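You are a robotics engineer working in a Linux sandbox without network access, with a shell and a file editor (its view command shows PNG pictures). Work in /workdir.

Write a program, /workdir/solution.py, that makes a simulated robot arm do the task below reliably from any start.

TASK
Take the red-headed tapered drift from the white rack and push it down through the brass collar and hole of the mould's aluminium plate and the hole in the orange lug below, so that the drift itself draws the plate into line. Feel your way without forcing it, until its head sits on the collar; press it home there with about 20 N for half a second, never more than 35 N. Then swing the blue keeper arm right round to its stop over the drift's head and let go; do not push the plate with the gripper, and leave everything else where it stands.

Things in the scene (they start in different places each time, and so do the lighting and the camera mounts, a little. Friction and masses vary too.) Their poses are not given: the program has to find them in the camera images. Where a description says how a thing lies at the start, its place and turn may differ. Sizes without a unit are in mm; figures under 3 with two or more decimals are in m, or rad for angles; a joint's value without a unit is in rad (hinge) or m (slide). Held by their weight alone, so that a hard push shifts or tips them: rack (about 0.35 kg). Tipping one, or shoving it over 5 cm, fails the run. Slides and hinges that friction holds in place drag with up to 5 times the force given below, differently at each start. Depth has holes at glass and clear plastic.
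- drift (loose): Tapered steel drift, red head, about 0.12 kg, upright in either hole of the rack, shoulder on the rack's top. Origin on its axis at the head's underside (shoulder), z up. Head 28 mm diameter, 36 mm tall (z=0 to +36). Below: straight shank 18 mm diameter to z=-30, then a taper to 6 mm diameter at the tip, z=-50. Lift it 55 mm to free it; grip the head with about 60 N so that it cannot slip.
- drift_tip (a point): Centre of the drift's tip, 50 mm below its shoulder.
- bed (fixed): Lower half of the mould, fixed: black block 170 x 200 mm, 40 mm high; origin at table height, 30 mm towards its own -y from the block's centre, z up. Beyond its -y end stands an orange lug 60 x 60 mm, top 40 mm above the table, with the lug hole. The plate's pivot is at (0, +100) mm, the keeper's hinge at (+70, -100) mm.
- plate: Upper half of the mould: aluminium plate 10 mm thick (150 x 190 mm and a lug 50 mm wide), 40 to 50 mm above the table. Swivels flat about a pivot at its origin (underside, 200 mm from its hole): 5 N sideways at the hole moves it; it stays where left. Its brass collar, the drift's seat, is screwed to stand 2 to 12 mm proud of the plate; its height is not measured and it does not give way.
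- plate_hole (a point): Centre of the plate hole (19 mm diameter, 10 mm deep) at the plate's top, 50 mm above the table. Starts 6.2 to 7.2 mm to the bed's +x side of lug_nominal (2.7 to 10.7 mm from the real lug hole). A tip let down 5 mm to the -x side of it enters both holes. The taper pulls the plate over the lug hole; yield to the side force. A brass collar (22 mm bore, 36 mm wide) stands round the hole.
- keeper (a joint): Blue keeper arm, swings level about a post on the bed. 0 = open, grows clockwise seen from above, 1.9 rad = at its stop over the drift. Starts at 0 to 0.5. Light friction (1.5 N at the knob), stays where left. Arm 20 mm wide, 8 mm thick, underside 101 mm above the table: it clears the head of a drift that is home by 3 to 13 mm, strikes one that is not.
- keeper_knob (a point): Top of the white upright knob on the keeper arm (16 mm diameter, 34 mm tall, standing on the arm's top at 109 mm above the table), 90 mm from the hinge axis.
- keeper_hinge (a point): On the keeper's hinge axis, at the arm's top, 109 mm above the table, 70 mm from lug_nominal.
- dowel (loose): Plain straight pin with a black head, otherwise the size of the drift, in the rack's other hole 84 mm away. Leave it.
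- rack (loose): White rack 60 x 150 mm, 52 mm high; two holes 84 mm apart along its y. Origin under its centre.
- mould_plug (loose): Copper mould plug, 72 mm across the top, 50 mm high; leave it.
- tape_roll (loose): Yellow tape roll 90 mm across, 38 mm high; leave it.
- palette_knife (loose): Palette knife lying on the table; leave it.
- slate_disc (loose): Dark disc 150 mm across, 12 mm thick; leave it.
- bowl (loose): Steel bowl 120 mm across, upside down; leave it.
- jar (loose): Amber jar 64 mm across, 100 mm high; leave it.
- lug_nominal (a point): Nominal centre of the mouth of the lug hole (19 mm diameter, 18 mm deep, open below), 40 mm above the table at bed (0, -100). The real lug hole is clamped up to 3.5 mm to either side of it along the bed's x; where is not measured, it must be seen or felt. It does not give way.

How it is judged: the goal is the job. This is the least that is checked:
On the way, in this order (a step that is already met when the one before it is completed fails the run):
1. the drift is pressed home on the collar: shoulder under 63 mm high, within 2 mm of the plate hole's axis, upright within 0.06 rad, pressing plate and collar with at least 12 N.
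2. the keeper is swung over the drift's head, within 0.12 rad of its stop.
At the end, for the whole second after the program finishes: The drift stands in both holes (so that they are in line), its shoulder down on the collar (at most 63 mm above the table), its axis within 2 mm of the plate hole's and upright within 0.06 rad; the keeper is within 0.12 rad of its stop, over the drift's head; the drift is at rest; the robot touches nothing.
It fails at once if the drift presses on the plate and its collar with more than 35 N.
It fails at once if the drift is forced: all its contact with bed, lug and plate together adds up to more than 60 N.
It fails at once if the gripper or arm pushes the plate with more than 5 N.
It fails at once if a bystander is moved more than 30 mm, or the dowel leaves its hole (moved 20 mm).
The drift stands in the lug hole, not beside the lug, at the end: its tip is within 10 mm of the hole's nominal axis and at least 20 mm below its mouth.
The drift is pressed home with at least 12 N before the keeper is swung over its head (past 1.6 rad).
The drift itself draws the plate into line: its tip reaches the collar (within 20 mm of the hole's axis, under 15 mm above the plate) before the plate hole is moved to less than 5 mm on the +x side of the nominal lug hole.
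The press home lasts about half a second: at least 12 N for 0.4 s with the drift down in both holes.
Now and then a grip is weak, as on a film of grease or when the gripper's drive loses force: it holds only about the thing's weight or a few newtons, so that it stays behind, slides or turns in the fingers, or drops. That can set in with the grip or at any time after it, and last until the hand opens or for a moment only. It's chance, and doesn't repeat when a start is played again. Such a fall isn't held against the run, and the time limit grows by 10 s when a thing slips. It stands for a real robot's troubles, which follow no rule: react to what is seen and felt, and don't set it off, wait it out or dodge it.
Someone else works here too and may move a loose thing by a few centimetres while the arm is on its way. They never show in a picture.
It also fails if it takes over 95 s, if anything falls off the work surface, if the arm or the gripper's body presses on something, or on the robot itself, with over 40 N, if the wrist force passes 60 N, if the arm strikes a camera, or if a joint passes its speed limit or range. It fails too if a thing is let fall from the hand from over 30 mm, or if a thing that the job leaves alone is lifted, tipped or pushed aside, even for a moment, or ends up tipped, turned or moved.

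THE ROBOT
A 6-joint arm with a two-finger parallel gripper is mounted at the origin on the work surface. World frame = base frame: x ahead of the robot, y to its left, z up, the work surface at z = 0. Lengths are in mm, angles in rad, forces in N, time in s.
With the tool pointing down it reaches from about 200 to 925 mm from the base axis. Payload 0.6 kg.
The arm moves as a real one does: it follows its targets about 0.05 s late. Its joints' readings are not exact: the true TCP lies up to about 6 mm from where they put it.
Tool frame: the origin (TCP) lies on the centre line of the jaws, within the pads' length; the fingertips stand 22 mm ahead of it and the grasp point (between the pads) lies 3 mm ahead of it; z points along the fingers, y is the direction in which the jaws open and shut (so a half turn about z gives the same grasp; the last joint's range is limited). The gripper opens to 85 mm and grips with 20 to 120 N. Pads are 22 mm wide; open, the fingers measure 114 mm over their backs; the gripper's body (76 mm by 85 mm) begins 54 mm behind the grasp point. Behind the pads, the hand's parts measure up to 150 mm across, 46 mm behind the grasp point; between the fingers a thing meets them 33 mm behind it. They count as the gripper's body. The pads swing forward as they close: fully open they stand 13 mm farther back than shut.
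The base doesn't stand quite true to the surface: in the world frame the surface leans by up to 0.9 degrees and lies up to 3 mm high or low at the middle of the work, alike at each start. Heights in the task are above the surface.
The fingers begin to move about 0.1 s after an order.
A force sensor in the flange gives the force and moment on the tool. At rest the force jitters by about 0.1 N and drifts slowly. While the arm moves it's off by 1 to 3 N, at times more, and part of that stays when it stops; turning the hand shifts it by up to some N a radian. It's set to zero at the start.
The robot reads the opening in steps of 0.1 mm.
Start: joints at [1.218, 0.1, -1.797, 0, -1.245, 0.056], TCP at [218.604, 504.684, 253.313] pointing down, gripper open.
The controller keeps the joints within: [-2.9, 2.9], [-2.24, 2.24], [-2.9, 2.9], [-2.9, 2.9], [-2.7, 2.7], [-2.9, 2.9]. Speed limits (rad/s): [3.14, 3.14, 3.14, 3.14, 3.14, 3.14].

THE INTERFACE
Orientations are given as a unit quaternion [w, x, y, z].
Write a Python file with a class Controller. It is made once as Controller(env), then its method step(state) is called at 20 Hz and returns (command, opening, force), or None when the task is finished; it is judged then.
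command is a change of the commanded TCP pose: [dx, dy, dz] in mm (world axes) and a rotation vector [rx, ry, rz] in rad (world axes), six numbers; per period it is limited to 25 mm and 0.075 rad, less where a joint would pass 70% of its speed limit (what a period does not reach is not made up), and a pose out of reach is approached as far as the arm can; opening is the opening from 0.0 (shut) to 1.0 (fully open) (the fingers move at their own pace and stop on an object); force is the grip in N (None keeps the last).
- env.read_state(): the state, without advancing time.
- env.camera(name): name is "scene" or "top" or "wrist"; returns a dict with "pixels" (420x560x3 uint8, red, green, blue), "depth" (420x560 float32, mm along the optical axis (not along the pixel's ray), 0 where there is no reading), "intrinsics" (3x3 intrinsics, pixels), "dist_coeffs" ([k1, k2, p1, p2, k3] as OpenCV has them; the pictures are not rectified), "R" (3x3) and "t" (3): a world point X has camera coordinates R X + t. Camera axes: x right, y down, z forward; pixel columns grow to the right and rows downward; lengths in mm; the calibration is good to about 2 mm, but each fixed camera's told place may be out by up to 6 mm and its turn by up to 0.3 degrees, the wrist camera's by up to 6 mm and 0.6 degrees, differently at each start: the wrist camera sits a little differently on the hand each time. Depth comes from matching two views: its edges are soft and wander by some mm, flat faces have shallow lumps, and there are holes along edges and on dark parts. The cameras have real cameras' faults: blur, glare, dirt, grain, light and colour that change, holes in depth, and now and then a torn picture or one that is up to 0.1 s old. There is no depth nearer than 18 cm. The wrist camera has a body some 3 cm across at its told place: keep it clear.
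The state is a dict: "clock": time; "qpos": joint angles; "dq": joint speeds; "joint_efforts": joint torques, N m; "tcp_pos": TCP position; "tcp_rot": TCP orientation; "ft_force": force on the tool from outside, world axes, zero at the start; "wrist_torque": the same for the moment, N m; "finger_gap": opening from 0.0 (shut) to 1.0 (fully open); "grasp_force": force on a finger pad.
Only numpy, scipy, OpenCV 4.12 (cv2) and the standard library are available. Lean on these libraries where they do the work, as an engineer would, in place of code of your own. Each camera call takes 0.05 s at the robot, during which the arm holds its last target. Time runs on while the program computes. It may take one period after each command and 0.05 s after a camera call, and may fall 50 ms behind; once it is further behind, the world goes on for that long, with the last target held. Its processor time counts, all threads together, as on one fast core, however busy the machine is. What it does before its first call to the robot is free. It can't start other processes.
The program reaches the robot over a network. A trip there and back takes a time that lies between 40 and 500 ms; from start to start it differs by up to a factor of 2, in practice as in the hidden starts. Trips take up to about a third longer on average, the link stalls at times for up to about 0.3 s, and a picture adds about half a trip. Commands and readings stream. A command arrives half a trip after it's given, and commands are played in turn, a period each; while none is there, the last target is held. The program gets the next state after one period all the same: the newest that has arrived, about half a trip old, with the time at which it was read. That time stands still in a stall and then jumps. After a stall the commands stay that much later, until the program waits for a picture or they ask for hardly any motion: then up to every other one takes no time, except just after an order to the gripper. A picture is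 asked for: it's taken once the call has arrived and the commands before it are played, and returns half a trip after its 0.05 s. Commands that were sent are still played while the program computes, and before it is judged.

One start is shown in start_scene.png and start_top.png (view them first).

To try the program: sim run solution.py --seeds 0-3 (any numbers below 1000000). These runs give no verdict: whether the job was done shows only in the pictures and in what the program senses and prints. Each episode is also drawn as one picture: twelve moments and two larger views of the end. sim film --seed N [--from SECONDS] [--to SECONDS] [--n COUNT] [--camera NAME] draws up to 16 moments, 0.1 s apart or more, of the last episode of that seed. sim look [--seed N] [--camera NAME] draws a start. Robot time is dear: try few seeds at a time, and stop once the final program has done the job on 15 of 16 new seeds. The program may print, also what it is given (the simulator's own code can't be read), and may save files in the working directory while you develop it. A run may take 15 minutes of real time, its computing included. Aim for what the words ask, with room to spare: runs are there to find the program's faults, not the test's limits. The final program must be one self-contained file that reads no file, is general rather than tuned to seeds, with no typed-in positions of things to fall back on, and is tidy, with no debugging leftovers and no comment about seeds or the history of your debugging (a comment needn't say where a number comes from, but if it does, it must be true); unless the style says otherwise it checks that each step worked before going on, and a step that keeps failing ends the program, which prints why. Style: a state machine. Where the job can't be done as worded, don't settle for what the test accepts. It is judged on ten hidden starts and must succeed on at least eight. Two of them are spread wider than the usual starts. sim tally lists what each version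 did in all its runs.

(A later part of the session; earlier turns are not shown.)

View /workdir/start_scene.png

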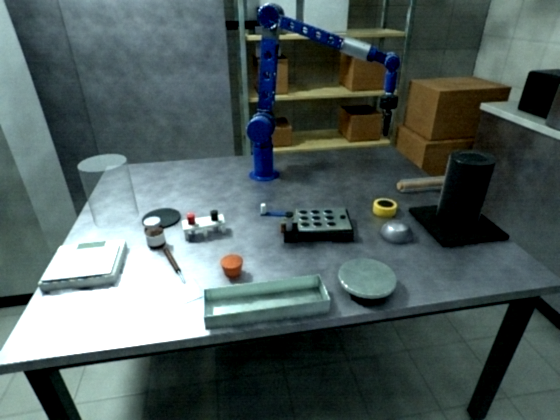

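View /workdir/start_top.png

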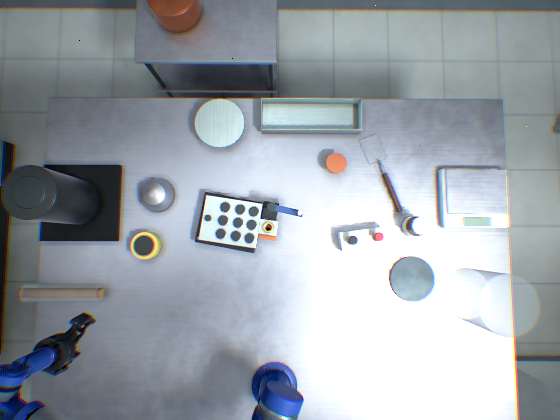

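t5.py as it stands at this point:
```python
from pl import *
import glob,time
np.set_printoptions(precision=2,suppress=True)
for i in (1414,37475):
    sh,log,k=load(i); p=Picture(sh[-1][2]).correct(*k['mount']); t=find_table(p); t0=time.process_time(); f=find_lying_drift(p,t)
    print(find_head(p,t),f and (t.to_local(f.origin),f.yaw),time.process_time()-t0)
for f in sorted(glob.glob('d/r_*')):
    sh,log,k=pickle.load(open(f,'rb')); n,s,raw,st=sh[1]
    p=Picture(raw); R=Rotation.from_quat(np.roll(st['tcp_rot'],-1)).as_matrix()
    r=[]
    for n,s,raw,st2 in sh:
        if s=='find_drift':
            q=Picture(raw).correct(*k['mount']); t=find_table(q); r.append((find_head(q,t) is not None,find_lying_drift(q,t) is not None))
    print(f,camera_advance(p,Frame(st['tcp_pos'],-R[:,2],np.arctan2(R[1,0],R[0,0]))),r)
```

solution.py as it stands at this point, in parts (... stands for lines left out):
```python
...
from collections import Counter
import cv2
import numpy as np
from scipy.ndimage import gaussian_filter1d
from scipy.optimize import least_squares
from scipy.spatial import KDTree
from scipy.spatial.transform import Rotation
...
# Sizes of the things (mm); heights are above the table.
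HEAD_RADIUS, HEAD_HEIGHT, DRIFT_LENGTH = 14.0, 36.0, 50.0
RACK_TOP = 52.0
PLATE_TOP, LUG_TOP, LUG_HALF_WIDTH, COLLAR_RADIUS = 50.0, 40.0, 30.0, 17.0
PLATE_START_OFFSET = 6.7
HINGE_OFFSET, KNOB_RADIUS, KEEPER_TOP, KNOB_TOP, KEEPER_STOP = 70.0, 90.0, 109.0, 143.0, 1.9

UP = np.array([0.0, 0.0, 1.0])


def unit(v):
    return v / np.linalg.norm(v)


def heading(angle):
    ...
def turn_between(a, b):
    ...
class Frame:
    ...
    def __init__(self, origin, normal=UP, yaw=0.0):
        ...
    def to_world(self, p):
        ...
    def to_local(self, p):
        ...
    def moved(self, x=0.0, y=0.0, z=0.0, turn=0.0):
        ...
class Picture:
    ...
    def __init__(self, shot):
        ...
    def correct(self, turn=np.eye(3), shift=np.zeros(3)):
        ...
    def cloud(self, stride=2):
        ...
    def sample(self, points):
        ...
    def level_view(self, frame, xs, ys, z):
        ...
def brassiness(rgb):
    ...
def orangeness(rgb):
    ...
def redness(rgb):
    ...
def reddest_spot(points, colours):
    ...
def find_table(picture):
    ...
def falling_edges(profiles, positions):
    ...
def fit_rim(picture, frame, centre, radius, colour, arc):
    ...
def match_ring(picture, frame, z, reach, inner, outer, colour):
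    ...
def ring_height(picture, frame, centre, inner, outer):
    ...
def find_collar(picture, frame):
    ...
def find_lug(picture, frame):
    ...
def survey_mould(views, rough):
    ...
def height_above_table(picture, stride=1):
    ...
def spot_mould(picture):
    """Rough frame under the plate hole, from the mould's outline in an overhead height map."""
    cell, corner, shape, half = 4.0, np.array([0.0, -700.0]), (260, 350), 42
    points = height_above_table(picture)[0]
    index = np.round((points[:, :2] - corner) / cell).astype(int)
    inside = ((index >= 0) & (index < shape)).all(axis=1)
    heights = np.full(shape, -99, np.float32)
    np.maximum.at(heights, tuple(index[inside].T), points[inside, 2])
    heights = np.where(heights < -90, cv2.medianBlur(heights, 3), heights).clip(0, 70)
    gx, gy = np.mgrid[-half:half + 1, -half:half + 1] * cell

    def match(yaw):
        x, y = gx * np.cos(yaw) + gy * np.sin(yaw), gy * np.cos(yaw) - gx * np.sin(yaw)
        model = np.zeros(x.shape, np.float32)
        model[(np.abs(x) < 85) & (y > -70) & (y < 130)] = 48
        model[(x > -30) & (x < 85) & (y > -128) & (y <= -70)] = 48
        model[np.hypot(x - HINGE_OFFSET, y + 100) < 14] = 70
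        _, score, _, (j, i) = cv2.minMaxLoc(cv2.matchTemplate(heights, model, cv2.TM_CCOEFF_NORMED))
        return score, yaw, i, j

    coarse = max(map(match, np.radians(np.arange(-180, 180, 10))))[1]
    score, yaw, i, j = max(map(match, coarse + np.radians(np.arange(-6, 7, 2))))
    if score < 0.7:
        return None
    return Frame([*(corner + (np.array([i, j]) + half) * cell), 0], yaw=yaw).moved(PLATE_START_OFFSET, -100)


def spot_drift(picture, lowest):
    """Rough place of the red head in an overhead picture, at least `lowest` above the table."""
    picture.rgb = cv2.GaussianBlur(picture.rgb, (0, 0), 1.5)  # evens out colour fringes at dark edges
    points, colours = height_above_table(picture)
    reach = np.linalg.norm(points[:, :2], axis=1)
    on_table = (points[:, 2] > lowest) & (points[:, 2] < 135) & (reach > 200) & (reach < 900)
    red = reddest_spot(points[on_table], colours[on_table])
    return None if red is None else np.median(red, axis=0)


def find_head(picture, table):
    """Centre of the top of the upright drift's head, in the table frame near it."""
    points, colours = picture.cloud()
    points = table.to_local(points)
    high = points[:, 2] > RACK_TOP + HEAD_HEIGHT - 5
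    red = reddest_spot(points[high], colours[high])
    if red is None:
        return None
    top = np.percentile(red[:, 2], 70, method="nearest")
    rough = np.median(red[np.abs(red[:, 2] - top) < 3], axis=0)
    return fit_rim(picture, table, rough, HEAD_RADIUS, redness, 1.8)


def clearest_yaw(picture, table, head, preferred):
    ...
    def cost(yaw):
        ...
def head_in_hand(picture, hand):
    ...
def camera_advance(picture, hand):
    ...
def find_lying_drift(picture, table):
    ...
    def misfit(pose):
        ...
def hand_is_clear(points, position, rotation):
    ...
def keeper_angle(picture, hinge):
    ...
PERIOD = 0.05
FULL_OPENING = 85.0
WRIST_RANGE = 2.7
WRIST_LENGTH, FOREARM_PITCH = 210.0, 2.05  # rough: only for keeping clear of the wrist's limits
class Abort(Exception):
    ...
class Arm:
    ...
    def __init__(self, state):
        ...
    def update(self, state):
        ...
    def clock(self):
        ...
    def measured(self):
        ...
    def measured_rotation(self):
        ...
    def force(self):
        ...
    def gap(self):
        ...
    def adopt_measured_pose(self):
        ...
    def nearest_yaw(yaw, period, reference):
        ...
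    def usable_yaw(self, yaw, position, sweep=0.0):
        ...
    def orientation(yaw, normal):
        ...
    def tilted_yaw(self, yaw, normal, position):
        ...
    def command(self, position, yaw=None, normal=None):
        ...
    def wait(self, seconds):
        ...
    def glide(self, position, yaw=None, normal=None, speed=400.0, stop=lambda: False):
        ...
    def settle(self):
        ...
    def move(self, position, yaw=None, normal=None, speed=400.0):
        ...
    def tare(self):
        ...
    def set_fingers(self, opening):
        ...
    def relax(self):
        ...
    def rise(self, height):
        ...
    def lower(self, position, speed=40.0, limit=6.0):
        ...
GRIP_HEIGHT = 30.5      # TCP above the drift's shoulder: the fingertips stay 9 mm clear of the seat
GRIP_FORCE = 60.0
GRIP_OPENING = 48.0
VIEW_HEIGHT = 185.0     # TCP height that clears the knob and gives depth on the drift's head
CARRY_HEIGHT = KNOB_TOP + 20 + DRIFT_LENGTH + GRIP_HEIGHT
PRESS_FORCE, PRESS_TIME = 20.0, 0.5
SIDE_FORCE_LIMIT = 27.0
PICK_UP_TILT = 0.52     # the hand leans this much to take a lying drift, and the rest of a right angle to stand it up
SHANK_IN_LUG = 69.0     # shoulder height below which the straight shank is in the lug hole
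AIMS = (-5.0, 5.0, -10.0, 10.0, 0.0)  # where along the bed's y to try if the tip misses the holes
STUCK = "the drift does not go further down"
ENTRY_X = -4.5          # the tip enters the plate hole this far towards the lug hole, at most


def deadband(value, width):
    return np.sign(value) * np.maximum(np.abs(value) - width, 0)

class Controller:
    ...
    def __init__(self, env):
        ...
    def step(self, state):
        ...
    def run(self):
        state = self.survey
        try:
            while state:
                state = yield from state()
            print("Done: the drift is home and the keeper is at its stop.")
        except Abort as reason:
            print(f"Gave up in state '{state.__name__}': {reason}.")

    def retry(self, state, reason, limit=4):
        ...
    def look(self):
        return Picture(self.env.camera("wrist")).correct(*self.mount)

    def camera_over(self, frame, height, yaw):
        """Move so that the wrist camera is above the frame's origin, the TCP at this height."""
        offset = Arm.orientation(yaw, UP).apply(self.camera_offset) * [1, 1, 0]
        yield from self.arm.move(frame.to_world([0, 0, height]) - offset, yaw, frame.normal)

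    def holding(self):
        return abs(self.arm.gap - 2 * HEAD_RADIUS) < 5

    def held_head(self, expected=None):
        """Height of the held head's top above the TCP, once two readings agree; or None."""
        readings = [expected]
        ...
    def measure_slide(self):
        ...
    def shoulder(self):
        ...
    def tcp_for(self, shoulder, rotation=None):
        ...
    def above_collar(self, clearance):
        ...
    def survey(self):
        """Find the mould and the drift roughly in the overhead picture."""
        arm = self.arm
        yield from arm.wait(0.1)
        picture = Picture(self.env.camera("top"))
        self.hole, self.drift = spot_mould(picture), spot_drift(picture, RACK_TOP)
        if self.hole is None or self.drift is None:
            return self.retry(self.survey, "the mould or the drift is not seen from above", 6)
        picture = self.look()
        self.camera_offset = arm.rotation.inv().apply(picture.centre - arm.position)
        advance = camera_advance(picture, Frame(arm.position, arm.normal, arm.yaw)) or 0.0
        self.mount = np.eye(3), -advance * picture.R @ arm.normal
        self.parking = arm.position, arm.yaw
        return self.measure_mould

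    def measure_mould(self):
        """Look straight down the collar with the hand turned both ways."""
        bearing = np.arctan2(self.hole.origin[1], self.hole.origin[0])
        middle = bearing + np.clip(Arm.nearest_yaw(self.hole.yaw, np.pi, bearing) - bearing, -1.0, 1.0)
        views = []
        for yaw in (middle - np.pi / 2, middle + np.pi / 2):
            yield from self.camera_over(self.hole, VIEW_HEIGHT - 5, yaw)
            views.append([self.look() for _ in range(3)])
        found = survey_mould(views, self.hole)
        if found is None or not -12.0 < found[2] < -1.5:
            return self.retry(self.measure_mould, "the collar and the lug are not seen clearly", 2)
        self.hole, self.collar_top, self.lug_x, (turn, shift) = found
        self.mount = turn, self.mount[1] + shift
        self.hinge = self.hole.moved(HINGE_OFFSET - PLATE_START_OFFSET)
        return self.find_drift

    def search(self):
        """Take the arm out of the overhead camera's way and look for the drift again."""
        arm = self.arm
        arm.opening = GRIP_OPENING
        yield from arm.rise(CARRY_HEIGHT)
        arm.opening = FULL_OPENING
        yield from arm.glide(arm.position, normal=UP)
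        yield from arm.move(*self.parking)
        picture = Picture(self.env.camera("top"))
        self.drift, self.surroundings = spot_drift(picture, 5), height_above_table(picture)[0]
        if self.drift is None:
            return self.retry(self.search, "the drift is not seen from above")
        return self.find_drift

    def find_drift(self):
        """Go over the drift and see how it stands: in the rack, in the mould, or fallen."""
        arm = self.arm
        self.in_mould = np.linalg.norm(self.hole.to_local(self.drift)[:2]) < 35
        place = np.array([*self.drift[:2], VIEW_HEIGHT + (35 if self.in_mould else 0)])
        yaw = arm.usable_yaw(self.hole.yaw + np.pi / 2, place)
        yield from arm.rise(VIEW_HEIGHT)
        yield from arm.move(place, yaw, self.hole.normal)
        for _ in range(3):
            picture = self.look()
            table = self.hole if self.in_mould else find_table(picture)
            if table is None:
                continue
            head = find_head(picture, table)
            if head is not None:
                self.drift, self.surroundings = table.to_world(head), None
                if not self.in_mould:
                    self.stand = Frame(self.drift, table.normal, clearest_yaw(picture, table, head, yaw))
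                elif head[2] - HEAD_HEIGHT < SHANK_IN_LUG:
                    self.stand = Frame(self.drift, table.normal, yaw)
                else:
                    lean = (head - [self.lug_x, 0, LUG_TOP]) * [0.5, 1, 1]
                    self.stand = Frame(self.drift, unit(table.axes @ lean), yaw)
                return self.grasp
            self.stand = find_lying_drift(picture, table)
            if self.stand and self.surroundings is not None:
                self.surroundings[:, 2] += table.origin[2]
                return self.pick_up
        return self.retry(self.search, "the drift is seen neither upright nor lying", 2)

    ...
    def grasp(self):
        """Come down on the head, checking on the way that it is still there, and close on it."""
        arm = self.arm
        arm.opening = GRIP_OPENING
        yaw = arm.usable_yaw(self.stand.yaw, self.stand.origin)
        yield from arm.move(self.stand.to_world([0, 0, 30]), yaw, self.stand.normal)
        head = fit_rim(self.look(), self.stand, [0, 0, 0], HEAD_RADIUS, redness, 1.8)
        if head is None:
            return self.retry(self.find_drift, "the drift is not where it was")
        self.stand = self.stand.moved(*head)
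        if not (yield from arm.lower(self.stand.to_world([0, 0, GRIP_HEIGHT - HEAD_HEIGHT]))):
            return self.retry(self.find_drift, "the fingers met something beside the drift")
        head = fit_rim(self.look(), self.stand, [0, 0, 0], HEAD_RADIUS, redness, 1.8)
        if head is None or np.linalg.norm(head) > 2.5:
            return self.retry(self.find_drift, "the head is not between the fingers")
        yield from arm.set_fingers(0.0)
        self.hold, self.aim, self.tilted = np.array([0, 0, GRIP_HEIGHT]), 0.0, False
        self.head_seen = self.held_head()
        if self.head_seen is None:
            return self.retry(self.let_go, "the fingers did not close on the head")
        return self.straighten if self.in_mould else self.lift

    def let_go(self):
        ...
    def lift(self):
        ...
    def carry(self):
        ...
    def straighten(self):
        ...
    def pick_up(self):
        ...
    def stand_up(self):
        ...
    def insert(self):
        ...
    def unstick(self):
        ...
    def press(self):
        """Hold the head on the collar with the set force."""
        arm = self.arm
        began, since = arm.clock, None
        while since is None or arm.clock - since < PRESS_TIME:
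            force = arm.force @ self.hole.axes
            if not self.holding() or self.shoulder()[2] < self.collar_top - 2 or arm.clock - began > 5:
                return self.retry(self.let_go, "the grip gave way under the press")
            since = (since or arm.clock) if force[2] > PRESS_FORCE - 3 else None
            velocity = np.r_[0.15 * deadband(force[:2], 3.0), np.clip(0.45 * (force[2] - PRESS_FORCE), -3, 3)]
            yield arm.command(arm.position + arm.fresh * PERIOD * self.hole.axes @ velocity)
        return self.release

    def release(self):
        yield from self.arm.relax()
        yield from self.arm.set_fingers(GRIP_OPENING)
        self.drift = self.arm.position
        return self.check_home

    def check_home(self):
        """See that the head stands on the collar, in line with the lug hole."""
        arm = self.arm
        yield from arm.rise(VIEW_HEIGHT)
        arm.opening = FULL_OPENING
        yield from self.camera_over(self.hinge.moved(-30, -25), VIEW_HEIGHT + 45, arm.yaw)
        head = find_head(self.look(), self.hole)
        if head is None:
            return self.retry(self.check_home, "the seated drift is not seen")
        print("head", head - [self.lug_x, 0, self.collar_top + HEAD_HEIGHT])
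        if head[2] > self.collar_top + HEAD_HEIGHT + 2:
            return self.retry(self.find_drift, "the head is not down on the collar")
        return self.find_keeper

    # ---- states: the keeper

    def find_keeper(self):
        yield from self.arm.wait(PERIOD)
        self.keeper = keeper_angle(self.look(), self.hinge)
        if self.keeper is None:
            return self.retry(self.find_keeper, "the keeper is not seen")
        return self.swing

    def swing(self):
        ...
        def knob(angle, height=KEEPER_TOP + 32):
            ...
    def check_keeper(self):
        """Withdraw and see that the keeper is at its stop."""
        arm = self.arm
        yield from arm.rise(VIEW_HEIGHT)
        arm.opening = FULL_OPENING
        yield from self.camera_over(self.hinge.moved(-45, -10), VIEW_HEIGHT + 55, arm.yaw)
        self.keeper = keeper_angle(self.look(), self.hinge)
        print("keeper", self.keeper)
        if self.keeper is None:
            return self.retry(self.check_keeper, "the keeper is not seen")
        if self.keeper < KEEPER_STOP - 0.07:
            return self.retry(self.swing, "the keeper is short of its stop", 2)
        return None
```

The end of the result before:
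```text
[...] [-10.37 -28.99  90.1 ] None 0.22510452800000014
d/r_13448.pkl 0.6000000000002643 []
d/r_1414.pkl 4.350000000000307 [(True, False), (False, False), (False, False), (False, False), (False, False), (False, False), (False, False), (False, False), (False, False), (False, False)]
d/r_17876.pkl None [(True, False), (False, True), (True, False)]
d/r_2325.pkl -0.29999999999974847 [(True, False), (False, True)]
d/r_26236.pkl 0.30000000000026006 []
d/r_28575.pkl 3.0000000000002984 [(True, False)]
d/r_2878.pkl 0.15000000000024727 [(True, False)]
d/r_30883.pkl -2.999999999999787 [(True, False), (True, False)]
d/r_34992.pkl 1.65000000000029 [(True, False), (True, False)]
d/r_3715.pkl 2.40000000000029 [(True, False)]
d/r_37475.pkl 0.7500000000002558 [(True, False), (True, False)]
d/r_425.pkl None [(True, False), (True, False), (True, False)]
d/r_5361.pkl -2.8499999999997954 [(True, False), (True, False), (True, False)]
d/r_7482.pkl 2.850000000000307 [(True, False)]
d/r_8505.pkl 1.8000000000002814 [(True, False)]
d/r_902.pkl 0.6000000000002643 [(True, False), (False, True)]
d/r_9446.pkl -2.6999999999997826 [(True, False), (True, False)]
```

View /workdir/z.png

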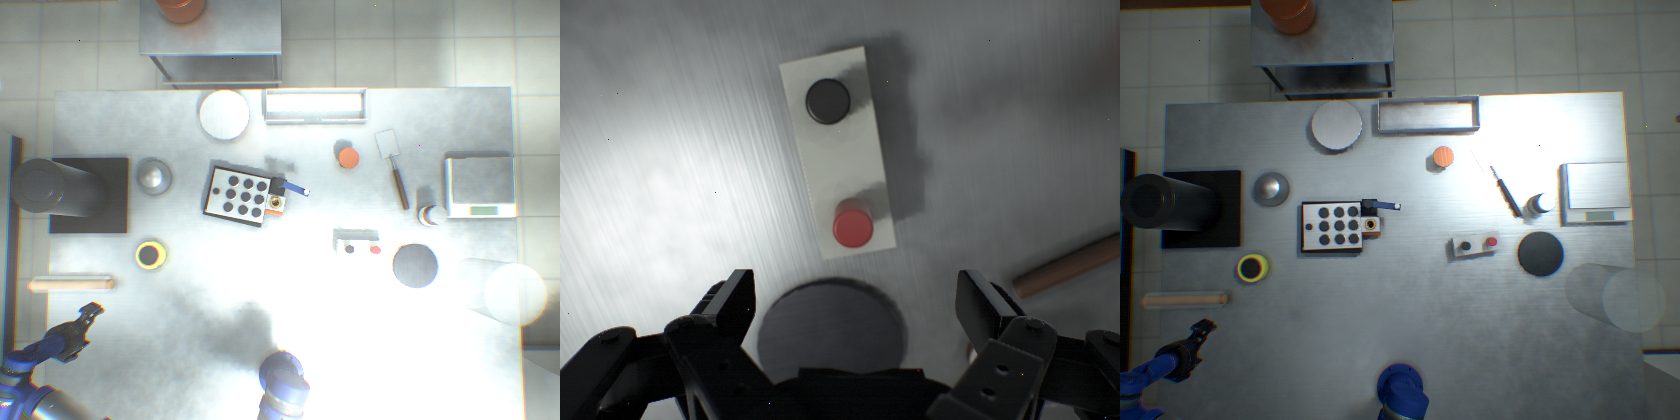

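```bash
cd /workdir; python3 - <<'E'
s=open('solution.py').read()
def rep(a,b):
    global s
    assert a in s,a
    s=s.replace(a,b,1)
rep('''    return fit_rim(picture, table, rough, HEAD''','''    over = (np.linalg.norm(points[:, :2] - rough[:2], axis=1) < HEAD_RADIUS) & (points[:, 2] > top + 10)
    if over.sum() > 12:  # a shank points up from it
        return None
    return fit_rim(picture, table, rough, HEAD''')
rep('''"""Rough place of the red head in an overhead picture, at''','''"""Rough place of the red head in a fixed camera's picture, at''')
rep('''        if self.hole is None or self.drift is None:
            return self.retry(self.survey, "the mould or the drift is not seen from above", 6)''','''        if self.drift is None:
            self.drift = spot_drift(Picture(self.env.camera("scene")), RACK_TOP)
        if self.hole is None or self.drift is None:
            return self.retry(self.survey, "the mould or the drift is not seen", 6)''')
rep("if score < 0.7:","if score < 0.6:")
rep('''        self.drift, self.surroundings = spot_drift(picture, 5), height_above_table(picture)[0]
        if self.drift is None:
            return self.retry(self.search, "the drift is not seen from above")''','''        self.surroundings = height_above_table(picture)[0]
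        if self.failures[LOST] % 2:
            picture = Picture(self.env.camera("scene"))
        self.drift = spot_drift(picture, 5)
        if self.drift is None:
            return self.retry(self.search, LOST)''')
rep('''self.retry(self.search, "the drift is seen neither upright nor lying", 2)''','''self.retry(self.search, LOST, 3)''')
rep('''self.retry(self.search, LOST)''','''self.retry(self.search, LOST, 3)''')
rep('STUCK = "the','LOST = "the drift is seen neither upright nor lying level"\nSTUCK = "the')
rep('''"""Take the arm out of the overhead camera's way and look for the drift again."""''','''"""Take the arm out of the fixed cameras' way and look for the drift again."""''')
rep('''        yield from arm.move(place, yaw, self.hole.normal)
        for _ in range(3):
''','''        for aside in (0, 30, 60):  # another viewpoint if glare spoils the first
            yield from arm.move(place - aside * heading(yaw), yaw, self.hole.normal)
''')
rep('''        views = []
        for yaw in (middle - np.pi / 2, middle + np.pi / 2):
            yield from self.camera_over(self.hole, VIEW_HEIGHT - 5, yaw)''','''        aside = 20 * self.failures[UNCLEAR]  # another viewpoint if glare spoils the first
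        views = []
        for yaw in (middle - np.pi / 2, middle + np.pi / 2):
            spot = Frame(self.hole.origin + aside * heading(yaw))
            yield from self.camera_over(spot, VIEW_HEIGHT - 5, yaw)''')
rep('''"the collar and the lug are not seen clearly", 2)''','''UNCLEAR, 2)''')
rep('STUCK = "the','UNCLEAR = "the collar and the lug are not seen clearly"\nSTUCK = "the')
s=s.replace("fit_rim(self.look(), self.stand, [0, 0, 0], HEAD_RADIUS, redness, 1.8)","self.head_offset()")
rep('''    def holding(self):''','''    def head_offset(self):
        """Where the standing head is seen, relative to where it should be; None if it is not there."""
        for _ in range(2):
            offset = fit_rim(self.look(), self.stand, [0, 0, 0], HEAD_RADIUS, redness, HIDDEN_WALL_ARC)
            if offset is not None:
                return offset
        return None

    def holding(self):''')
rep("HEAD_RADIUS, redness, 1.8)","HEAD_RADIUS, redness, HIDDEN_WALL_ARC)")
rep("UP = np.array","HIDDEN_WALL_ARC = 1.8  # half the arc of a cylinder's rim, facing away from a camera, that is a clean outline\n\nUP = np.array")
rep('''        print("head", head - [self.lug_x, 0, self.collar_top + HEAD_HEIGHT])
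        if head[2] > self.collar_top + HEAD_HEIGHT + 2:
''','''        error = head - [self.lug_x, 0, self.collar_top + HEAD_HEIGHT]
        if error[2] > 2 or np.linalg.norm(error[:2]) > 4:
''')
rep('''        return self.find_keeper

    # ---- states: the keeper''','''        print(f"Drift home: its head is seen {np.round(error, 1)} mm from its place over the lug hole.")
        return self.find_keeper

    # ---- states: the keeper''')
rep('''        print("keeper", self.keeper)
''','')
rep('''print("Done: the drift is home and the keeper is at its stop.")''','''print(f"Done: the keeper is over the drift, at {self.keeper:.2f} rad.")''')
rep('''    def release(self):
''','''    def release(self):
        """Unload the head and open the fingers."""
''')
rep('''    def find_keeper(self):
''','''    def find_keeper(self):
        """Measure how far open the keeper stands."""
''')
rep('''        return self.release
''','''        print(f"Pressed home with {force[2]:.0f} N.")
        return self.release
''')
open('solution.py','w').write(s)
E
cat solution.py; python3 t5.py | tail -8
```

```text
"""Pin the mould with the tapered drift, press it home and close the keeper."""
from collections import Counter

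import cv2
import numpy as np
from scipy.ndimage import gaussian_filter1d
from scipy.optimize import least_squares
from scipy.spatial import KDTree
from scipy.spatial.transform import Rotation

cv2.setNumThreads(1)

# Sizes of the things (mm); heights are above the table.
HEAD_RADIUS, HEAD_HEIGHT, DRIFT_LENGTH = 14.0, 36.0, 50.0
RACK_TOP = 52.0
PLATE_TOP, LUG_TOP, LUG_HALF_WIDTH, COLLAR_RADIUS = 50.0, 40.0, 30.0, 17.0
PLATE_START_OFFSET = 6.7
HINGE_OFFSET, KNOB_RADIUS, KEEPER_TOP, KNOB_TOP, KEEPER_STOP = 70.0, 90.0, 109.0, 143.0, 1.9

HIDDEN_WALL_ARC = 1.8  # half the arc of a cylinder's rim, facing away from a camera, that is a clean outline

UP = np.array([0.0, 0.0, 1.0])


def unit(v):
    return v / np.linalg.norm(v)


def heading(angle):
    return np.array([np.cos(angle), np.sin(angle), 0.0])


def turn_between(a, b):
    return Rotation.align_vectors([b], [a])[0]


class Frame:
    """Axes on the table: z along its normal, x turned by yaw."""

    def __init__(self, origin, normal=UP, yaw=0.0):
        self.origin, self.normal, self.yaw = np.asarray(origin, float), normal, yaw
        self.axes = (turn_between(UP, normal) * Rotation.from_euler("z", yaw)).as_matrix()

    def to_world(self, p):
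        return np.asarray(p, float) @ self.axes.T + self.origin

    def to_local(self, p):
        return (np.asarray(p, float) - self.origin) @ self.axes

    def moved(self, x=0.0, y=0.0, z=0.0, turn=0.0):
        return Frame(self.to_world([x, y, z]), self.normal, self.yaw + turn)


class Picture:
    """A colour and depth picture with the pose of its camera."""

    def __init__(self, shot):
        self.K = np.asarray(shot["intrinsics"], float)
        self.distortion = np.asarray(shot["dist_coeffs"], float)
        self.R = np.asarray(shot["R"], float)
        self.centre = -self.R.T @ np.asarray(shot["t"], float)
        self.depth = shot["depth"]
        rgb = shot["pixels"].astype(np.float32)
        cast = np.median(rgb[:260:4, ::4].reshape(-1, 3), axis=0) + 1
        self.rgb = rgb * (cast.mean() / cast)

    def correct(self, turn=np.eye(3), shift=np.zeros(3)):
        """Apply a mounting correction given in the camera's axes."""
        self.R = turn @ self.R
        self.centre = self.centre + self.R.T @ shift
        return self

    def cloud(self, stride=2):
        """World points and colours of the pixels that have a depth."""
        v, u = np.nonzero(self.depth[::stride, ::stride] > 0)
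        v, u = v * stride, u * stride
        if not len(u):
            return np.empty((0, 3)), np.empty((0, 3))
        xy = cv2.undistortPoints(np.c_[u, v].astype(np.float32)[:, None], self.K, self.distortion)[:, 0]
        points = np.c_[xy, np.ones(len(xy))] * self.depth[v, u, None]
        return points @ self.R + self.centre, self.rgb[v, u]

    def sample(self, points):
        """Colours at a 2-d array of world points."""
        cam = (points - self.centre) @ self.R.T
        x, y = cam[..., 0] / cam[..., 2], cam[..., 1] / cam[..., 2]
        k1, k2, p1, p2, k3 = self.distortion
        r2 = x * x + y * y
        gain = 1 + r2 * (k1 + r2 * (k2 + r2 * k3))
        u = self.K[0, 0] * (x * gain + 2 * p1 * x * y + p2 * (r2 + 2 * x * x)) + self.K[0, 2]
        v = self.K[1, 1] * (y * gain + 2 * p2 * x * y + p1 * (r2 + 2 * y * y)) + self.K[1, 2]
        return cv2.remap(self.rgb, u.astype(np.float32), v.astype(np.float32), cv2.INTER_LINEAR)

    def level_view(self, frame, xs, ys, z):
        """The picture as it falls on the plane at height z, indexed [x, y]."""
        x, y = np.meshgrid(xs, ys, indexing="ij")
        return self.sample(frame.to_world(np.dstack([x, y, np.full_like(x, z)])))


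def brassiness(rgb):
    return np.minimum(rgb[..., 0], rgb[..., 1]) - rgb[..., 2]


def orangeness(rgb):
    return rgb[..., 0] - rgb[..., 2]


def redness(rgb):
    return rgb[..., 0] - rgb[..., 1] - 2 * np.abs(rgb[..., 1] - rgb[..., 2])


def reddest_spot(points, colours):
    """The red points of the head-sized spot that is most red; None if there are too few."""
    red = redness(colours) / (colours[:, 0] + 30)
    points, red = points[red > 0.08], red[red > 0.08]
    if len(points) < 10:
        return None
    spots = KDTree(points).query_ball_point(points[::len(points) // 300 + 1], 2 * HEAD_RADIUS)
    best = max(spots, key=lambda members: np.sum(red[members] ** 4))
    return points[best] if len(best) >= 10 else None


def find_table(picture):
    """The table's frame, with its origin under the camera; None if too little of it shows."""
    points = picture.cloud(4)[0]
    points = points[np.abs(points[:, 2]) < 28]
    if len(points) < 500:
        return None
    terms = np.c_[points[:, :2] - picture.centre[:2], np.ones(len(points))]
    keep = np.ones(len(points), bool)
    for spread in (3.0, 2.5, 2.5, 2.5, 2.5):
        fit = np.linalg.lstsq(terms[keep], points[keep, 2], rcond=None)[0]
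        error = np.abs(terms @ fit - points[:, 2])
        keep = error < spread * 1.48 * np.median(error)
    return Frame([*picture.centre[:2], fit[2]], unit(np.array([-fit[0], -fit[1], 1.0])))


def falling_edges(profiles, positions):
    """Where each row falls most steeply, and by how much per mm."""
    pitch = positions[1] - positions[0]
    slope = -gaussian_filter1d(profiles, 0.5 / pitch, axis=1, order=1) / pitch
    return positions[slope.argmax(axis=1)], slope.max(axis=1)


def fit_rim(picture, frame, centre, radius, colour, arc):
    """Refine the centre of a coloured level disc from the part of its rim that lies within
    `arc` of the side away from the camera, where its wall is hidden. None if no rim shows."""
    centre = np.array(centre, float)
    away = centre - frame.to_local(picture.centre)
    angles = np.arctan2(away[1], away[0]) + np.linspace(-arc, arc, 72)
    spokes = np.c_[np.cos(angles), np.sin(angles), np.zeros_like(angles)]
    for reach in (4.0, 2.5):
        radii = radius + np.arange(-reach, reach, 0.1)
        profiles = colour(picture.sample(frame.to_world(centre + spokes[:, None] * radii[:, None])))
        found, strength = falling_edges(gaussian_filter1d(profiles, 0.7, axis=0), radii)
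        rim = (centre + spokes * found[:, None])[:, :2]
        fit = least_squares(
            lambda c: np.r_[np.linalg.norm(rim - c[:2], axis=1) - c[2], 2 * (c[2] - radius)],
            [*centre[:2], radius], loss="cauchy", f_scale=0.4)
        centre[:2] = fit.x[:2]
    good = (np.abs(fit.fun[:-1]) < 0.8) & (strength > 3)
    return centre if good.mean() > 0.55 and abs(fit.x[2] - radius) < 1.5 else None


def match_ring(picture, frame, z, reach, inner, outer, colour):
    """The place within reach of the frame's origin that looks most like a coloured ring."""
    span = np.arange(-reach - outer - 4, reach + outer + 4.5)
    view = colour(picture.level_view(frame, span, span, z)).astype(np.float32)
    offsets = np.arange(-outer - 4, outer + 4.5)
    distance = np.hypot(*np.meshgrid(offsets, offsets))
    ring = ((distance >= inner) & (distance <= outer)).astype(np.float32)
    _, _, _, (j, i) = cv2.minMaxLoc(cv2.matchTemplate(view, ring - ring.mean(), cv2.TM_CCORR))
    return np.array([i - reach, j - reach, z], float)


def ring_height(picture, frame, centre, inner, outer):
    """Median height of the depth points in a ring; None if there are too few."""
    points = frame.to_local(picture.cloud(1)[0])
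    distance = np.linalg.norm(points[:, :2] - centre[:2], axis=1)
    heights = points[(distance >= inner) & (distance <= outer), 2]
    return float(np.median(heights)) if len(heights) > 40 else None


def find_collar(picture, frame):
    """Centre of the collar's top, seen from straight above, in the frame near it."""
    centre = match_ring(picture, frame, PLATE_TOP + 7, 30, 11, COLLAR_RADIUS, brassiness)
    height = ring_height(picture, frame, centre, 12.5, 15.5)
    if height is None or not PLATE_TOP - 1 < height < PLATE_TOP + 15:
        return None
    return fit_rim(picture, frame, [*centre[:2], height], COLLAR_RADIUS, brassiness, np.pi)


def find_lug(picture, frame):
    """The lug's free edge, seen in a frame on the plate hole: the lug hole's x and the bed's turn."""
    outward, along = np.arange(28, 47, 0.1), np.arange(-24, 24.5, 1.0)
    profiles = orangeness(picture.level_view(frame, -outward, along, LUG_TOP)).T
    edge, strength = falling_edges(gaussian_filter1d(profiles, 0.7, axis=0), outward)
    fit = least_squares(lambda c: c[0] + c[1] * along - edge, [np.median(edge), 0.0],
                        loss="cauchy", f_scale=0.3)
    good = (np.abs(fit.fun) < 0.6) & (strength > 3)
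    return (LUG_HALF_WIDTH - fit.x[0], np.arctan(fit.x[1])) if good.mean() > 0.6 else None


def survey_mould(views, rough):
    """Measure the mould from two lists of pictures taken with the hand half a turn apart.

    The camera's mounting error has opposite signs in the two, so their mean is free of it and
    their difference gives it. Returns the frame on the table under the plate hole, the collar's
    height, the lug hole's x and the mounting correction; None if something is not seen."""
    tables = [[t for t in map(find_table, view) if t] for view in views]
    if not all(tables):
        return None
    normals = [unit(np.median([t.normal for t in found], axis=0)) for found in tables]
    normal = unit(normals[0] + normals[1])
    tilts = [turn_between(view[0].R @ normal, view[0].R @ n).as_rotvec() for view, n in zip(views, normals)]
    turn = Rotation.from_rotvec(np.mean(tilts, axis=0)).as_matrix()
    collars, heights = [], []
    for view, found in zip(views, tables):
        frame = Frame([*rough.origin[:2], np.median([t.origin[2] for t in found])], normal, rough.yaw)
        seen = [c for c in (find_collar(p.correct(turn), frame) for p in view) if c is not None]
        if not seen:
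            return None
        centre = np.median(seen, axis=0)
        collars.append(frame.to_world([*centre[:2], 0]))
        heights.append(centre[2])
    hole = Frame(np.mean(collars, axis=0), normal, rough.yaw)
    shift = np.mean([view[0].R @ (hole.origin - c) for view, c in zip(views, collars)], axis=0)
    pictures = [p.correct(shift=shift) for view in views for p in view]
    for _ in range(2):
        edges = [e for e in (find_lug(p, hole) for p in pictures) if e]
        if not edges:
            return None
        lug, skew = np.median(edges, axis=0)
        hole = hole.moved(turn=skew)
    return hole, float(np.mean(heights)), float(lug), (turn, shift)


def height_above_table(picture, stride=1):
    """Points as (x, y, height above the table), and their colours."""
    table = find_table(picture)
    if table is None:
        return np.empty((0, 3)), np.empty((0, 3))
    points, colours = picture.cloud(stride)
    points[:, 2] = table.to_local(points)[:, 2]
    return points, colours


def spot_mould(picture):
    """Rough frame under the plate hole, from the mould's outline in an overhead height map."""
    cell, corner, shape, half = 4.0, np.array([0.0, -700.0]), (260, 350), 42
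    points = height_above_table(picture)[0]
    index = np.round((points[:, :2] - corner) / cell).astype(int)
    inside = ((index >= 0) & (index < shape)).all(axis=1)
    heights = np.full(shape, -99, np.float32)
    np.maximum.at(heights, tuple(index[inside].T), points[inside, 2])
    heights = np.where(heights < -90, cv2.medianBlur(heights, 3), heights).clip(0, 70)
    gx, gy = np.mgrid[-half:half + 1, -half:half + 1] * cell

    def match(yaw):
        x, y = gx * np.cos(yaw) + gy * np.sin(yaw), gy * np.cos(yaw) - gx * np.sin(yaw)
        model = np.zeros(x.shape, np.float32)
        model[(np.abs(x) < 85) & (y > -70) & (y < 130)] = 48
        model[(x > -30) & (x < 85) & (y > -128) & (y <= -70)] = 48
        model[np.hypot(x - HINGE_OFFSET, y + 100) < 14] = 70
        _, score, _, (j, i) = cv2.minMaxLoc(cv2.matchTemplate(heights, model, cv2.TM_CCOEFF_NORMED))
        return score, yaw, i, j

    coarse = max(map(match, np.radians(np.arange(-180, 180, 10))))[1]
    score, yaw, i, j = max(map(match, coarse + np.radians(np.arange(-6, 7, 2))))
    if score < 0.6:
        return None
    return Frame([*(corner + (np.array([i, j]) + half) * cell), 0], yaw=yaw).moved(PLATE_START_OFFSET, -100)


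def spot_drift(picture, lowest):
    """Rough place of the red head in a fixed camera's picture, at least `lowest` above the table."""
    picture.rgb = cv2.GaussianBlur(picture.rgb, (0, 0), 1.5)  # evens out colour fringes at dark edges
    points, colours = height_above_table(picture)
    reach = np.linalg.norm(points[:, :2], axis=1)
    on_table = (points[:, 2] > lowest) & (points[:, 2] < 135) & (reach > 200) & (reach < 900)
    red = reddest_spot(points[on_table], colours[on_table])
    return None if red is None else np.median(red, axis=0)


def find_head(picture, table):
    """Centre of the top of the upright drift's head, in the table frame near it."""
    points, colours = picture.cloud()
    points = table.to_local(points)
    high = points[:, 2] > RACK_TOP + HEAD_HEIGHT - 5
    red = reddest_spot(points[high], colours[high])
    if red is None:
        return None
    top = np.percentile(red[:, 2], 70, method="nearest")
    rough = np.median(red[np.abs(red[:, 2] - top) < 3], axis=0)
    over = (np.linalg.norm(points[:, :2] - rough[:2], axis=1) < HEAD_RADIUS) & (points[:, 2] > top + 10)
    if over.sum() > 12:  # a shank points up from it
        return None
    return fit_rim(picture, table, rough, HEAD_RADIUS, redness, HIDDEN_WALL_ARC)


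def clearest_yaw(picture, table, head, preferred):
    """The hand's yaw, as near the preferred one as may be, that keeps the fingers off other things."""
    points = table.to_local(picture.cloud()[0]) - head
    radius = np.linalg.norm(points[:, :2], axis=1)
    points = points[(points[:, 2] > 8 - HEAD_HEIGHT) & (radius > 24) & (radius < 80)]

    def cost(yaw):
        x, y = np.abs(points @ heading(yaw)), np.abs(points @ heading(yaw + np.pi / 2))
        return np.sum((x < 28) & (y < 65)) / 20 + abs(yaw - preferred)

    return min(preferred + np.radians(np.arange(-90, 90, 15)), key=cost)


def head_in_hand(picture, hand):
    """Height of the top of the held head above the TCP, from its far rim; None if it is not there."""
    z, y = np.meshgrid(np.arange(-30, 32, 0.2), np.arange(-3.0, 3.5))
    rgb = picture.sample(hand.to_world(np.dstack([np.full_like(z, -HEAD_RADIUS), y, z])))
    profile = np.median(redness(rgb) / (rgb[..., 0] + 30), axis=0)
    if profile.max() < 0.15:
        return None
    return float(z[0, np.nonzero(profile > 0.55 * profile.max())[0][-1]])


def camera_advance(picture, hand):
    """How much nearer the fingertips the camera is than told, from the gap that the open fingers
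    seem to have; None unless both their edges are clean."""
    y, x = np.meshgrid(np.arange(37, 50, 0.1), np.arange(-9, 9.5))
    span = 0.0
    for side in (1, -1):
        grey = picture.sample(hand.to_world(np.dstack([x, side * y, np.full_like(x, -9)]))).mean(axis=2)
< truncated lines 331-737 >
...= self.hole if self.in_mould else find_table(picture)
            if table is None:
                continue
            head = find_head(picture, table)
            if head is not None:
                self.drift, self.surroundings = table.to_world(head), None
                if not self.in_mould:
                    self.stand = Frame(self.drift, table.normal, clearest_yaw(picture, table, head, yaw))
                elif head[2] - HEAD_HEIGHT < SHANK_IN_LUG:
                    self.stand = Frame(self.drift, table.normal, yaw)
                else:
                    lean = (head - [self.lug_x, 0, LUG_TOP]) * [0.5, 1, 1]
                    self.stand = Frame(self.drift, unit(table.axes @ lean), yaw)
                return self.grasp
            self.stand = find_lying_drift(picture, table)
            if self.stand and self.surroundings is not None:
                self.surroundings[:, 2] += table.origin[2]
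                return self.pick_up
        return self.retry(self.search, LOST, 3)

    # ---- states: fetching the drift

    def grasp(self):
        """Come down on the head, checking on the way that it is still there, and close on it."""
        arm = self.arm
        arm.opening = GRIP_OPENING
        yaw = arm.usable_yaw(self.stand.yaw, self.stand.origin)
        yield from arm.move(self.stand.to_world([0, 0, 30]), yaw, self.stand.normal)
        head = self.head_offset()
        if head is None:
            return self.retry(self.find_drift, "the drift is not where it was")
        self.stand = self.stand.moved(*head)
        if not (yield from arm.lower(self.stand.to_world([0, 0, GRIP_HEIGHT - HEAD_HEIGHT]))):
            return self.retry(self.find_drift, "the fingers met something beside the drift")
        head = self.head_offset()
        if head is None or np.linalg.norm(head) > 2.5:
            return self.retry(self.find_drift, "the head is not between the fingers")
        yield from arm.set_fingers(0.0)
        self.hold, self.aim, self.tilted = np.array([0, 0, GRIP_HEIGHT]), 0.0, False
        self.head_seen = self.held_head()
        if self.head_seen is None:
            return self.retry(self.let_go, "the fingers did not close on the head")
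        return self.straighten if self.in_mould else self.lift

    def let_go(self):
        """Leave the drift standing where it is, to take a fresh grip."""
        arm = self.arm
        yield from arm.relax()
        yield from arm.set_fingers(GRIP_OPENING)
        self.drift = arm.position + arm.rotation.apply(self.hold)
        yield from arm.glide(arm.position + 45 * arm.normal)
        return self.find_drift

    def lift(self):
        """Draw the drift out of the rack and check that it is held firmly."""
        arm = self.arm
        gripped_at = arm.position
        yield from arm.move(gripped_at + 58 * arm.normal, speed=120)
        slide = self.measure_slide()
        if slide is None:
            return self.retry(self.let_go, "the drift stayed behind")
        if slide or arm.state["grasp_force"] < 0.75 * GRIP_FORCE:
            yield from arm.lower(gripped_at + max(slide, 0) * arm.normal)
            return self.retry(self.let_go, "the grip is weak")
        return self.carry

    def carry(self):
        """Take the drift over the keeper's knob and hold it above the collar."""
        arm = self.arm
        yaw = arm.usable_yaw(self.hole.yaw + np.pi / 2, self.hole.origin)
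        yield from arm.rise(CARRY_HEIGHT)
        if (yield from arm.glide(self.hole.to_world([*self.above_collar(0)[:2], CARRY_HEIGHT]), yaw,
                                 self.hole.normal, stop=lambda: not self.holding())):
            yield from arm.move(self.tcp_for(self.above_collar(28)))
            if self.measure_slide() is not None:
                yield from arm.tare()
                return self.insert
        return self.retry(self.search, "the drift fell from the hand")

    def straighten(self):
        """Bring a drift that leans in the mould upright over the lug hole."""
        arm = self.arm
        height = self.shoulder()[2]
        if height > SHANK_IN_LUG:
            x = self.lug_x if height - DRIFT_LENGTH < LUG_TOP else max(self.lug_x, ENTRY_X)
            yield from arm.glide(self.tcp_for([x, 0, height + 2], Arm.orientation(arm.yaw, self.hole.normal)),
                                 normal=self.hole.normal, speed=15,
                                 stop=lambda: np.linalg.norm(arm.force) > SIDE_FORCE_LIMIT)
        return self.insert

    def pick_up(self):
        """Take a lying drift by its head with the hand leaning back, so it can be turned upright."""
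        arm, lying = self.arm, self.stand
        local = lying.to_local(self.surroundings)
        from_axis = np.hypot(deadband(local[:, 0] - 7, 43), local[:, 1])
        obstacles = self.surroundings[(local[:, 2] > 0) & (from_axis > 25) & (from_axis < 300)]
        self.surroundings = None
        sine, cosine = np.sin(PICK_UP_TILT), np.cos(PICK_UP_TILT)
        normal = lying.axes @ [-sine, 0, cosine]
        tcp_above_axis = 3.5 + 21.5 * cosine + 11 * sine - HEAD_RADIUS
        position = lying.to_world([-20, 0, 0]) + tcp_above_axis / cosine * normal
        for self.camera_side in (0.0, np.pi):
            yaw = arm.tilted_yaw(lying.yaw + self.camera_side, normal, position)
            if yaw is not None and hand_is_clear(obstacles, position, Arm.orientation(yaw, normal)):
                break
        else:
            raise Abort("the fallen drift lies where the hand cannot take it")
        arm.opening = GRIP_OPENING
        yield from arm.glide(np.r_[position[:2], VIEW_HEIGHT + 10], yaw)
        yield from arm.glide(arm.position, normal=normal)
        yield from arm.move(position + 25 * UP)
        if not (yield from arm.lower(position, speed=25, limit=5)):
            return self.retry(self.search, "the fingers met something beside the fallen drift", 1)
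        yield from arm.set_fingers(0.0)
        if not self.holding():
            return self.retry(self.search, "the fingers did not close on the fallen drift", 1)
        self.hold = arm.rotation.inv().apply(lying.origin - position) * [1, 0, 1]
        self.aim, self.tilted = 0.0, True
        return self.stand_up

    def stand_up(self):
        """Turn the picked-up drift upright above the collar, the hand leaning out over the plate."""
        arm, hole = self.arm, self.hole
        normal = hole.axes @ [0, np.cos(PICK_UP_TILT), np.sin(PICK_UP_TILT)]
        yaw = arm.tilted_yaw(hole.yaw + np.pi / 2 - self.camera_side, normal, hole.origin)
        if yaw is None:
            raise Abort("the wrist cannot stand the drift up in the mould")
        over = self.tcp_for(self.above_collar(0), Arm.orientation(yaw, normal))
        yield from arm.rise(CARRY_HEIGHT - 20)
        yield from arm.glide(arm.position, normal=hole.normal)
        if (yield from arm.glide(np.r_[over[:2], CARRY_HEIGHT - 20], yaw, stop=lambda: not self.holding())):
            yield from arm.glide(arm.position, normal=normal)
            yield from arm.move(over + 15 * hole.normal)
            yield from arm.tare()
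        if not self.holding():
            return self.retry(self.search, "the drift fell from the hand")
        return self.insert

    # ---- states: the mould

    def insert(self):
        """Feel the drift down through both holes until its head meets the collar.

        The tip enters the plate hole on the lug hole's side and is kept over the lug hole against
        the plate's drag, so the taper draws the plate in. Once the shank is in the lug, the hand
        gives way to any side force. A tilted hand only stands the drift in the holes."""
        arm, hole = self.arm, self.hole
        side_limit = SIDE_FORCE_LIMIT / 2 if self.tilted else SIDE_FORCE_LIMIT
        target = hole.to_local(arm.position + arm.rotation.apply(self.hold))
        lowest, lowest_at = np.inf, arm.clock
        while True:
            force, (x, _, shoulder) = arm.force @ hole.axes, self.shoulder()
            tip, to_go = shoulder - DRIFT_LENGTH, shoulder - self.collar_top
            if not self.holding() or to_go < -2:
                return self.retry(self.let_go, "the drift slipped on its way down")
            if self.tilted and shoulder < SHANK_IN_LUG + 4:
                return self.let_go
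            if to_go < 2 and force[2] > 8:
                return self.press
            if shoulder < lowest - 0.5:
                lowest, lowest_at = shoulder, arm.clock
            elif arm.clock - lowest_at > (0.9 if tip > LUG_TOP - 2 and force[2] > 7 else 2.5):
                return self.retry(self.unstick, STUCK, len(AIMS))

            velocity = np.r_[0.25 * deadband(force[:2], 2.0), 0.0]
            goal = np.interp(tip, [LUG_TOP + 5, PLATE_TOP + 0.5], [self.lug_x, max(self.lug_x, ENTRY_X)])
            astray = goal - x
            if shoulder > SHANK_IN_LUG and force[0] > -2:
                velocity[0] = max(np.clip(2.0 * deadband(astray, 0.4), -5, 5), 0.4 * (force[0] - side_limit))

            if tip > self.collar_top + 10:
                speed = 30.0
            elif LUG_TOP < tip < LUG_TOP + 4 and abs(astray) > 3:
                speed = 1.0
            else:
                speed = 3.0 if to_go < 3 else 7.0
            push = (16.0 if tip < LUG_TOP - 3 else 11.0) + 0.3 * min(abs(force[0]), side_limit)
            velocity[2] = np.clip((force[2] - push) * max(0.5, speed / 15), -speed, 5.0)
            target += arm.fresh * PERIOD * velocity
            yield arm.command(self.tcp_for(target))

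    def unstick(self):
        """The drift is held up: grip it afresh if it is in the holes, else aim anew."""
        arm = self.arm
        yield from arm.relax()
        slide = 0.0 if self.tilted else self.measure_slide()
        if slide is None or self.shoulder()[2] - DRIFT_LENGTH < LUG_TOP - 4:
            return self.let_go
        if not slide:
            self.aim = AIMS[self.failures[STUCK] - 1]
        yield from arm.glide(arm.position + 8 * self.hole.normal, speed=40)
        yield from arm.move(self.tcp_for(self.above_collar(5)), speed=60)
        yield from arm.tare()
        return self.insert

    def press(self):
        """Hold the head on the collar with the set force."""
        arm = self.arm
        began, since = arm.clock, None
        while since is None or arm.clock - since < PRESS_TIME:
            force = arm.force @ self.hole.axes
            if not self.holding() or self.shoulder()[2] < self.collar_top - 2 or arm.clock - began > 5:
                return self.retry(self.let_go, "the grip gave way under the press")
            since = (since or arm.clock) if force[2] > PRESS_FORCE - 3 else None
            velocity = np.r_[0.15 * deadband(force[:2], 3.0), np.clip(0.45 * (force[2] - PRESS_FORCE), -3, 3)]
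            yield arm.command(arm.position + arm.fresh * PERIOD * self.hole.axes @ velocity)
        print(f"Pressed home with {force[2]:.0f} N.")
        return self.release

    def release(self):
        """Unload the head and open the fingers."""
        yield from self.arm.relax()
        yield from self.arm.set_fingers(GRIP_OPENING)
        self.drift = self.arm.position
        return self.check_home

    def check_home(self):
        """See that the head stands on the collar, in line with the lug hole."""
        arm = self.arm
        yield from arm.rise(VIEW_HEIGHT)
        arm.opening = FULL_OPENING
        yield from self.camera_over(self.hinge.moved(-30, -25), VIEW_HEIGHT + 45, arm.yaw)
        head = find_head(self.look(), self.hole)
        if head is None:
            return self.retry(self.check_home, "the seated drift is not seen")
        error = head - [self.lug_x, 0, self.collar_top + HEAD_HEIGHT]
        if error[2] > 2 or np.linalg.norm(error[:2]) > 4:
            return self.retry(self.find_drift, "the head is not down on the collar")
        print(f"Drift home: its head is seen {np.round(error, 1)} mm from its place over the lug hole.")
        return self.find_keeper

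    # ---- states: the keeper

    def find_keeper(self):
        """Measure how far open the keeper stands."""
        yield from self.arm.wait(PERIOD)
        self.keeper = keeper_angle(self.look(), self.hinge)
        if self.keeper is None:
            return self.retry(self.find_keeper, "the keeper is not seen")
        return self.swing

    def swing(self):
        """Cage the knob loosely between the pads and lead it round until the stop is felt."""
        arm, hinge, start = self.arm, self.hinge, self.keeper
        yaw = arm.usable_yaw(hinge.yaw + KEEPER_STOP - start, hinge.origin, start - KEEPER_STOP)

        def knob(angle, height=KEEPER_TOP + 32):
            return hinge.to_world(KNOB_RADIUS * heading(np.pi + KEEPER_STOP - angle) + height * UP)

        arm.opening = GRIP_OPENING
        yield from arm.move(knob(start, KNOB_TOP + 28), yaw)
        if not (yield from arm.lower(knob(start))):
            return self.retry(self.check_keeper, "the fingers met something beside the knob")
        yield from arm.set_fingers(19.0)
        angle, near_stop = start, max(start, KEEPER_STOP - 0.06)
        for t in np.linspace(0, 1, round((near_stop - start) * 1.5 / 0.7 / PERIOD) + 6)[1:]:
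            if np.linalg.norm(arm.force) > 28:
                break
            angle = start + (near_stop - start) * t * t * (3 - 2 * t)
            yield arm.command(knob(angle), yaw + start - angle)
        else:
            yield from arm.wait(0.4)
            yield from arm.tare()
            while angle < KEEPER_STOP + 0.18 and -arm.force @ hinge.axes[:, 1] < 6:
                angle += 6.0 / KNOB_RADIUS * PERIOD
                yield arm.command(knob(angle), yaw + start - angle)
        yield from arm.relax()
        yield from arm.set_fingers(GRIP_OPENING)
        return self.check_keeper

    def check_keeper(self):
        """Withdraw and see that the keeper is at its stop."""
        arm = self.arm
        yield from arm.rise(VIEW_HEIGHT)
        arm.opening = FULL_OPENING
        yield from self.camera_over(self.hinge.moved(-45, -10), VIEW_HEIGHT + 55, arm.yaw)
        self.keeper = keeper_angle(self.look(), self.hinge)
        if self.keeper is None:
            return self.retry(self.check_keeper, "the keeper is not seen")
        if self.keeper < KEEPER_STOP - 0.07:
            return self.retry(self.swing, "the keeper is short of its stop", 2)
        return None
d/r_3715.pkl 2.40000000000029 [(True, False)]
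d/r_37475.pkl 0.7500000000002558 [(True, False), (False, False)]
d/r_425.pkl None [(True, False), (True, False), (True, False)]
d/r_5361.pkl -2.8499999999997954 [(True, False), (True, False), (True, False)]
d/r_7482.pkl 2.850000000000307 [(True, False)]
d/r_8505.pkl 1.8000000000002814 [(True, False)]
d/r_902.pkl 0.6000000000002643 [(True, False), (False, True)]
d/r_9446.pkl -2.6999999999997826 [(True, False), (True, False)]
```

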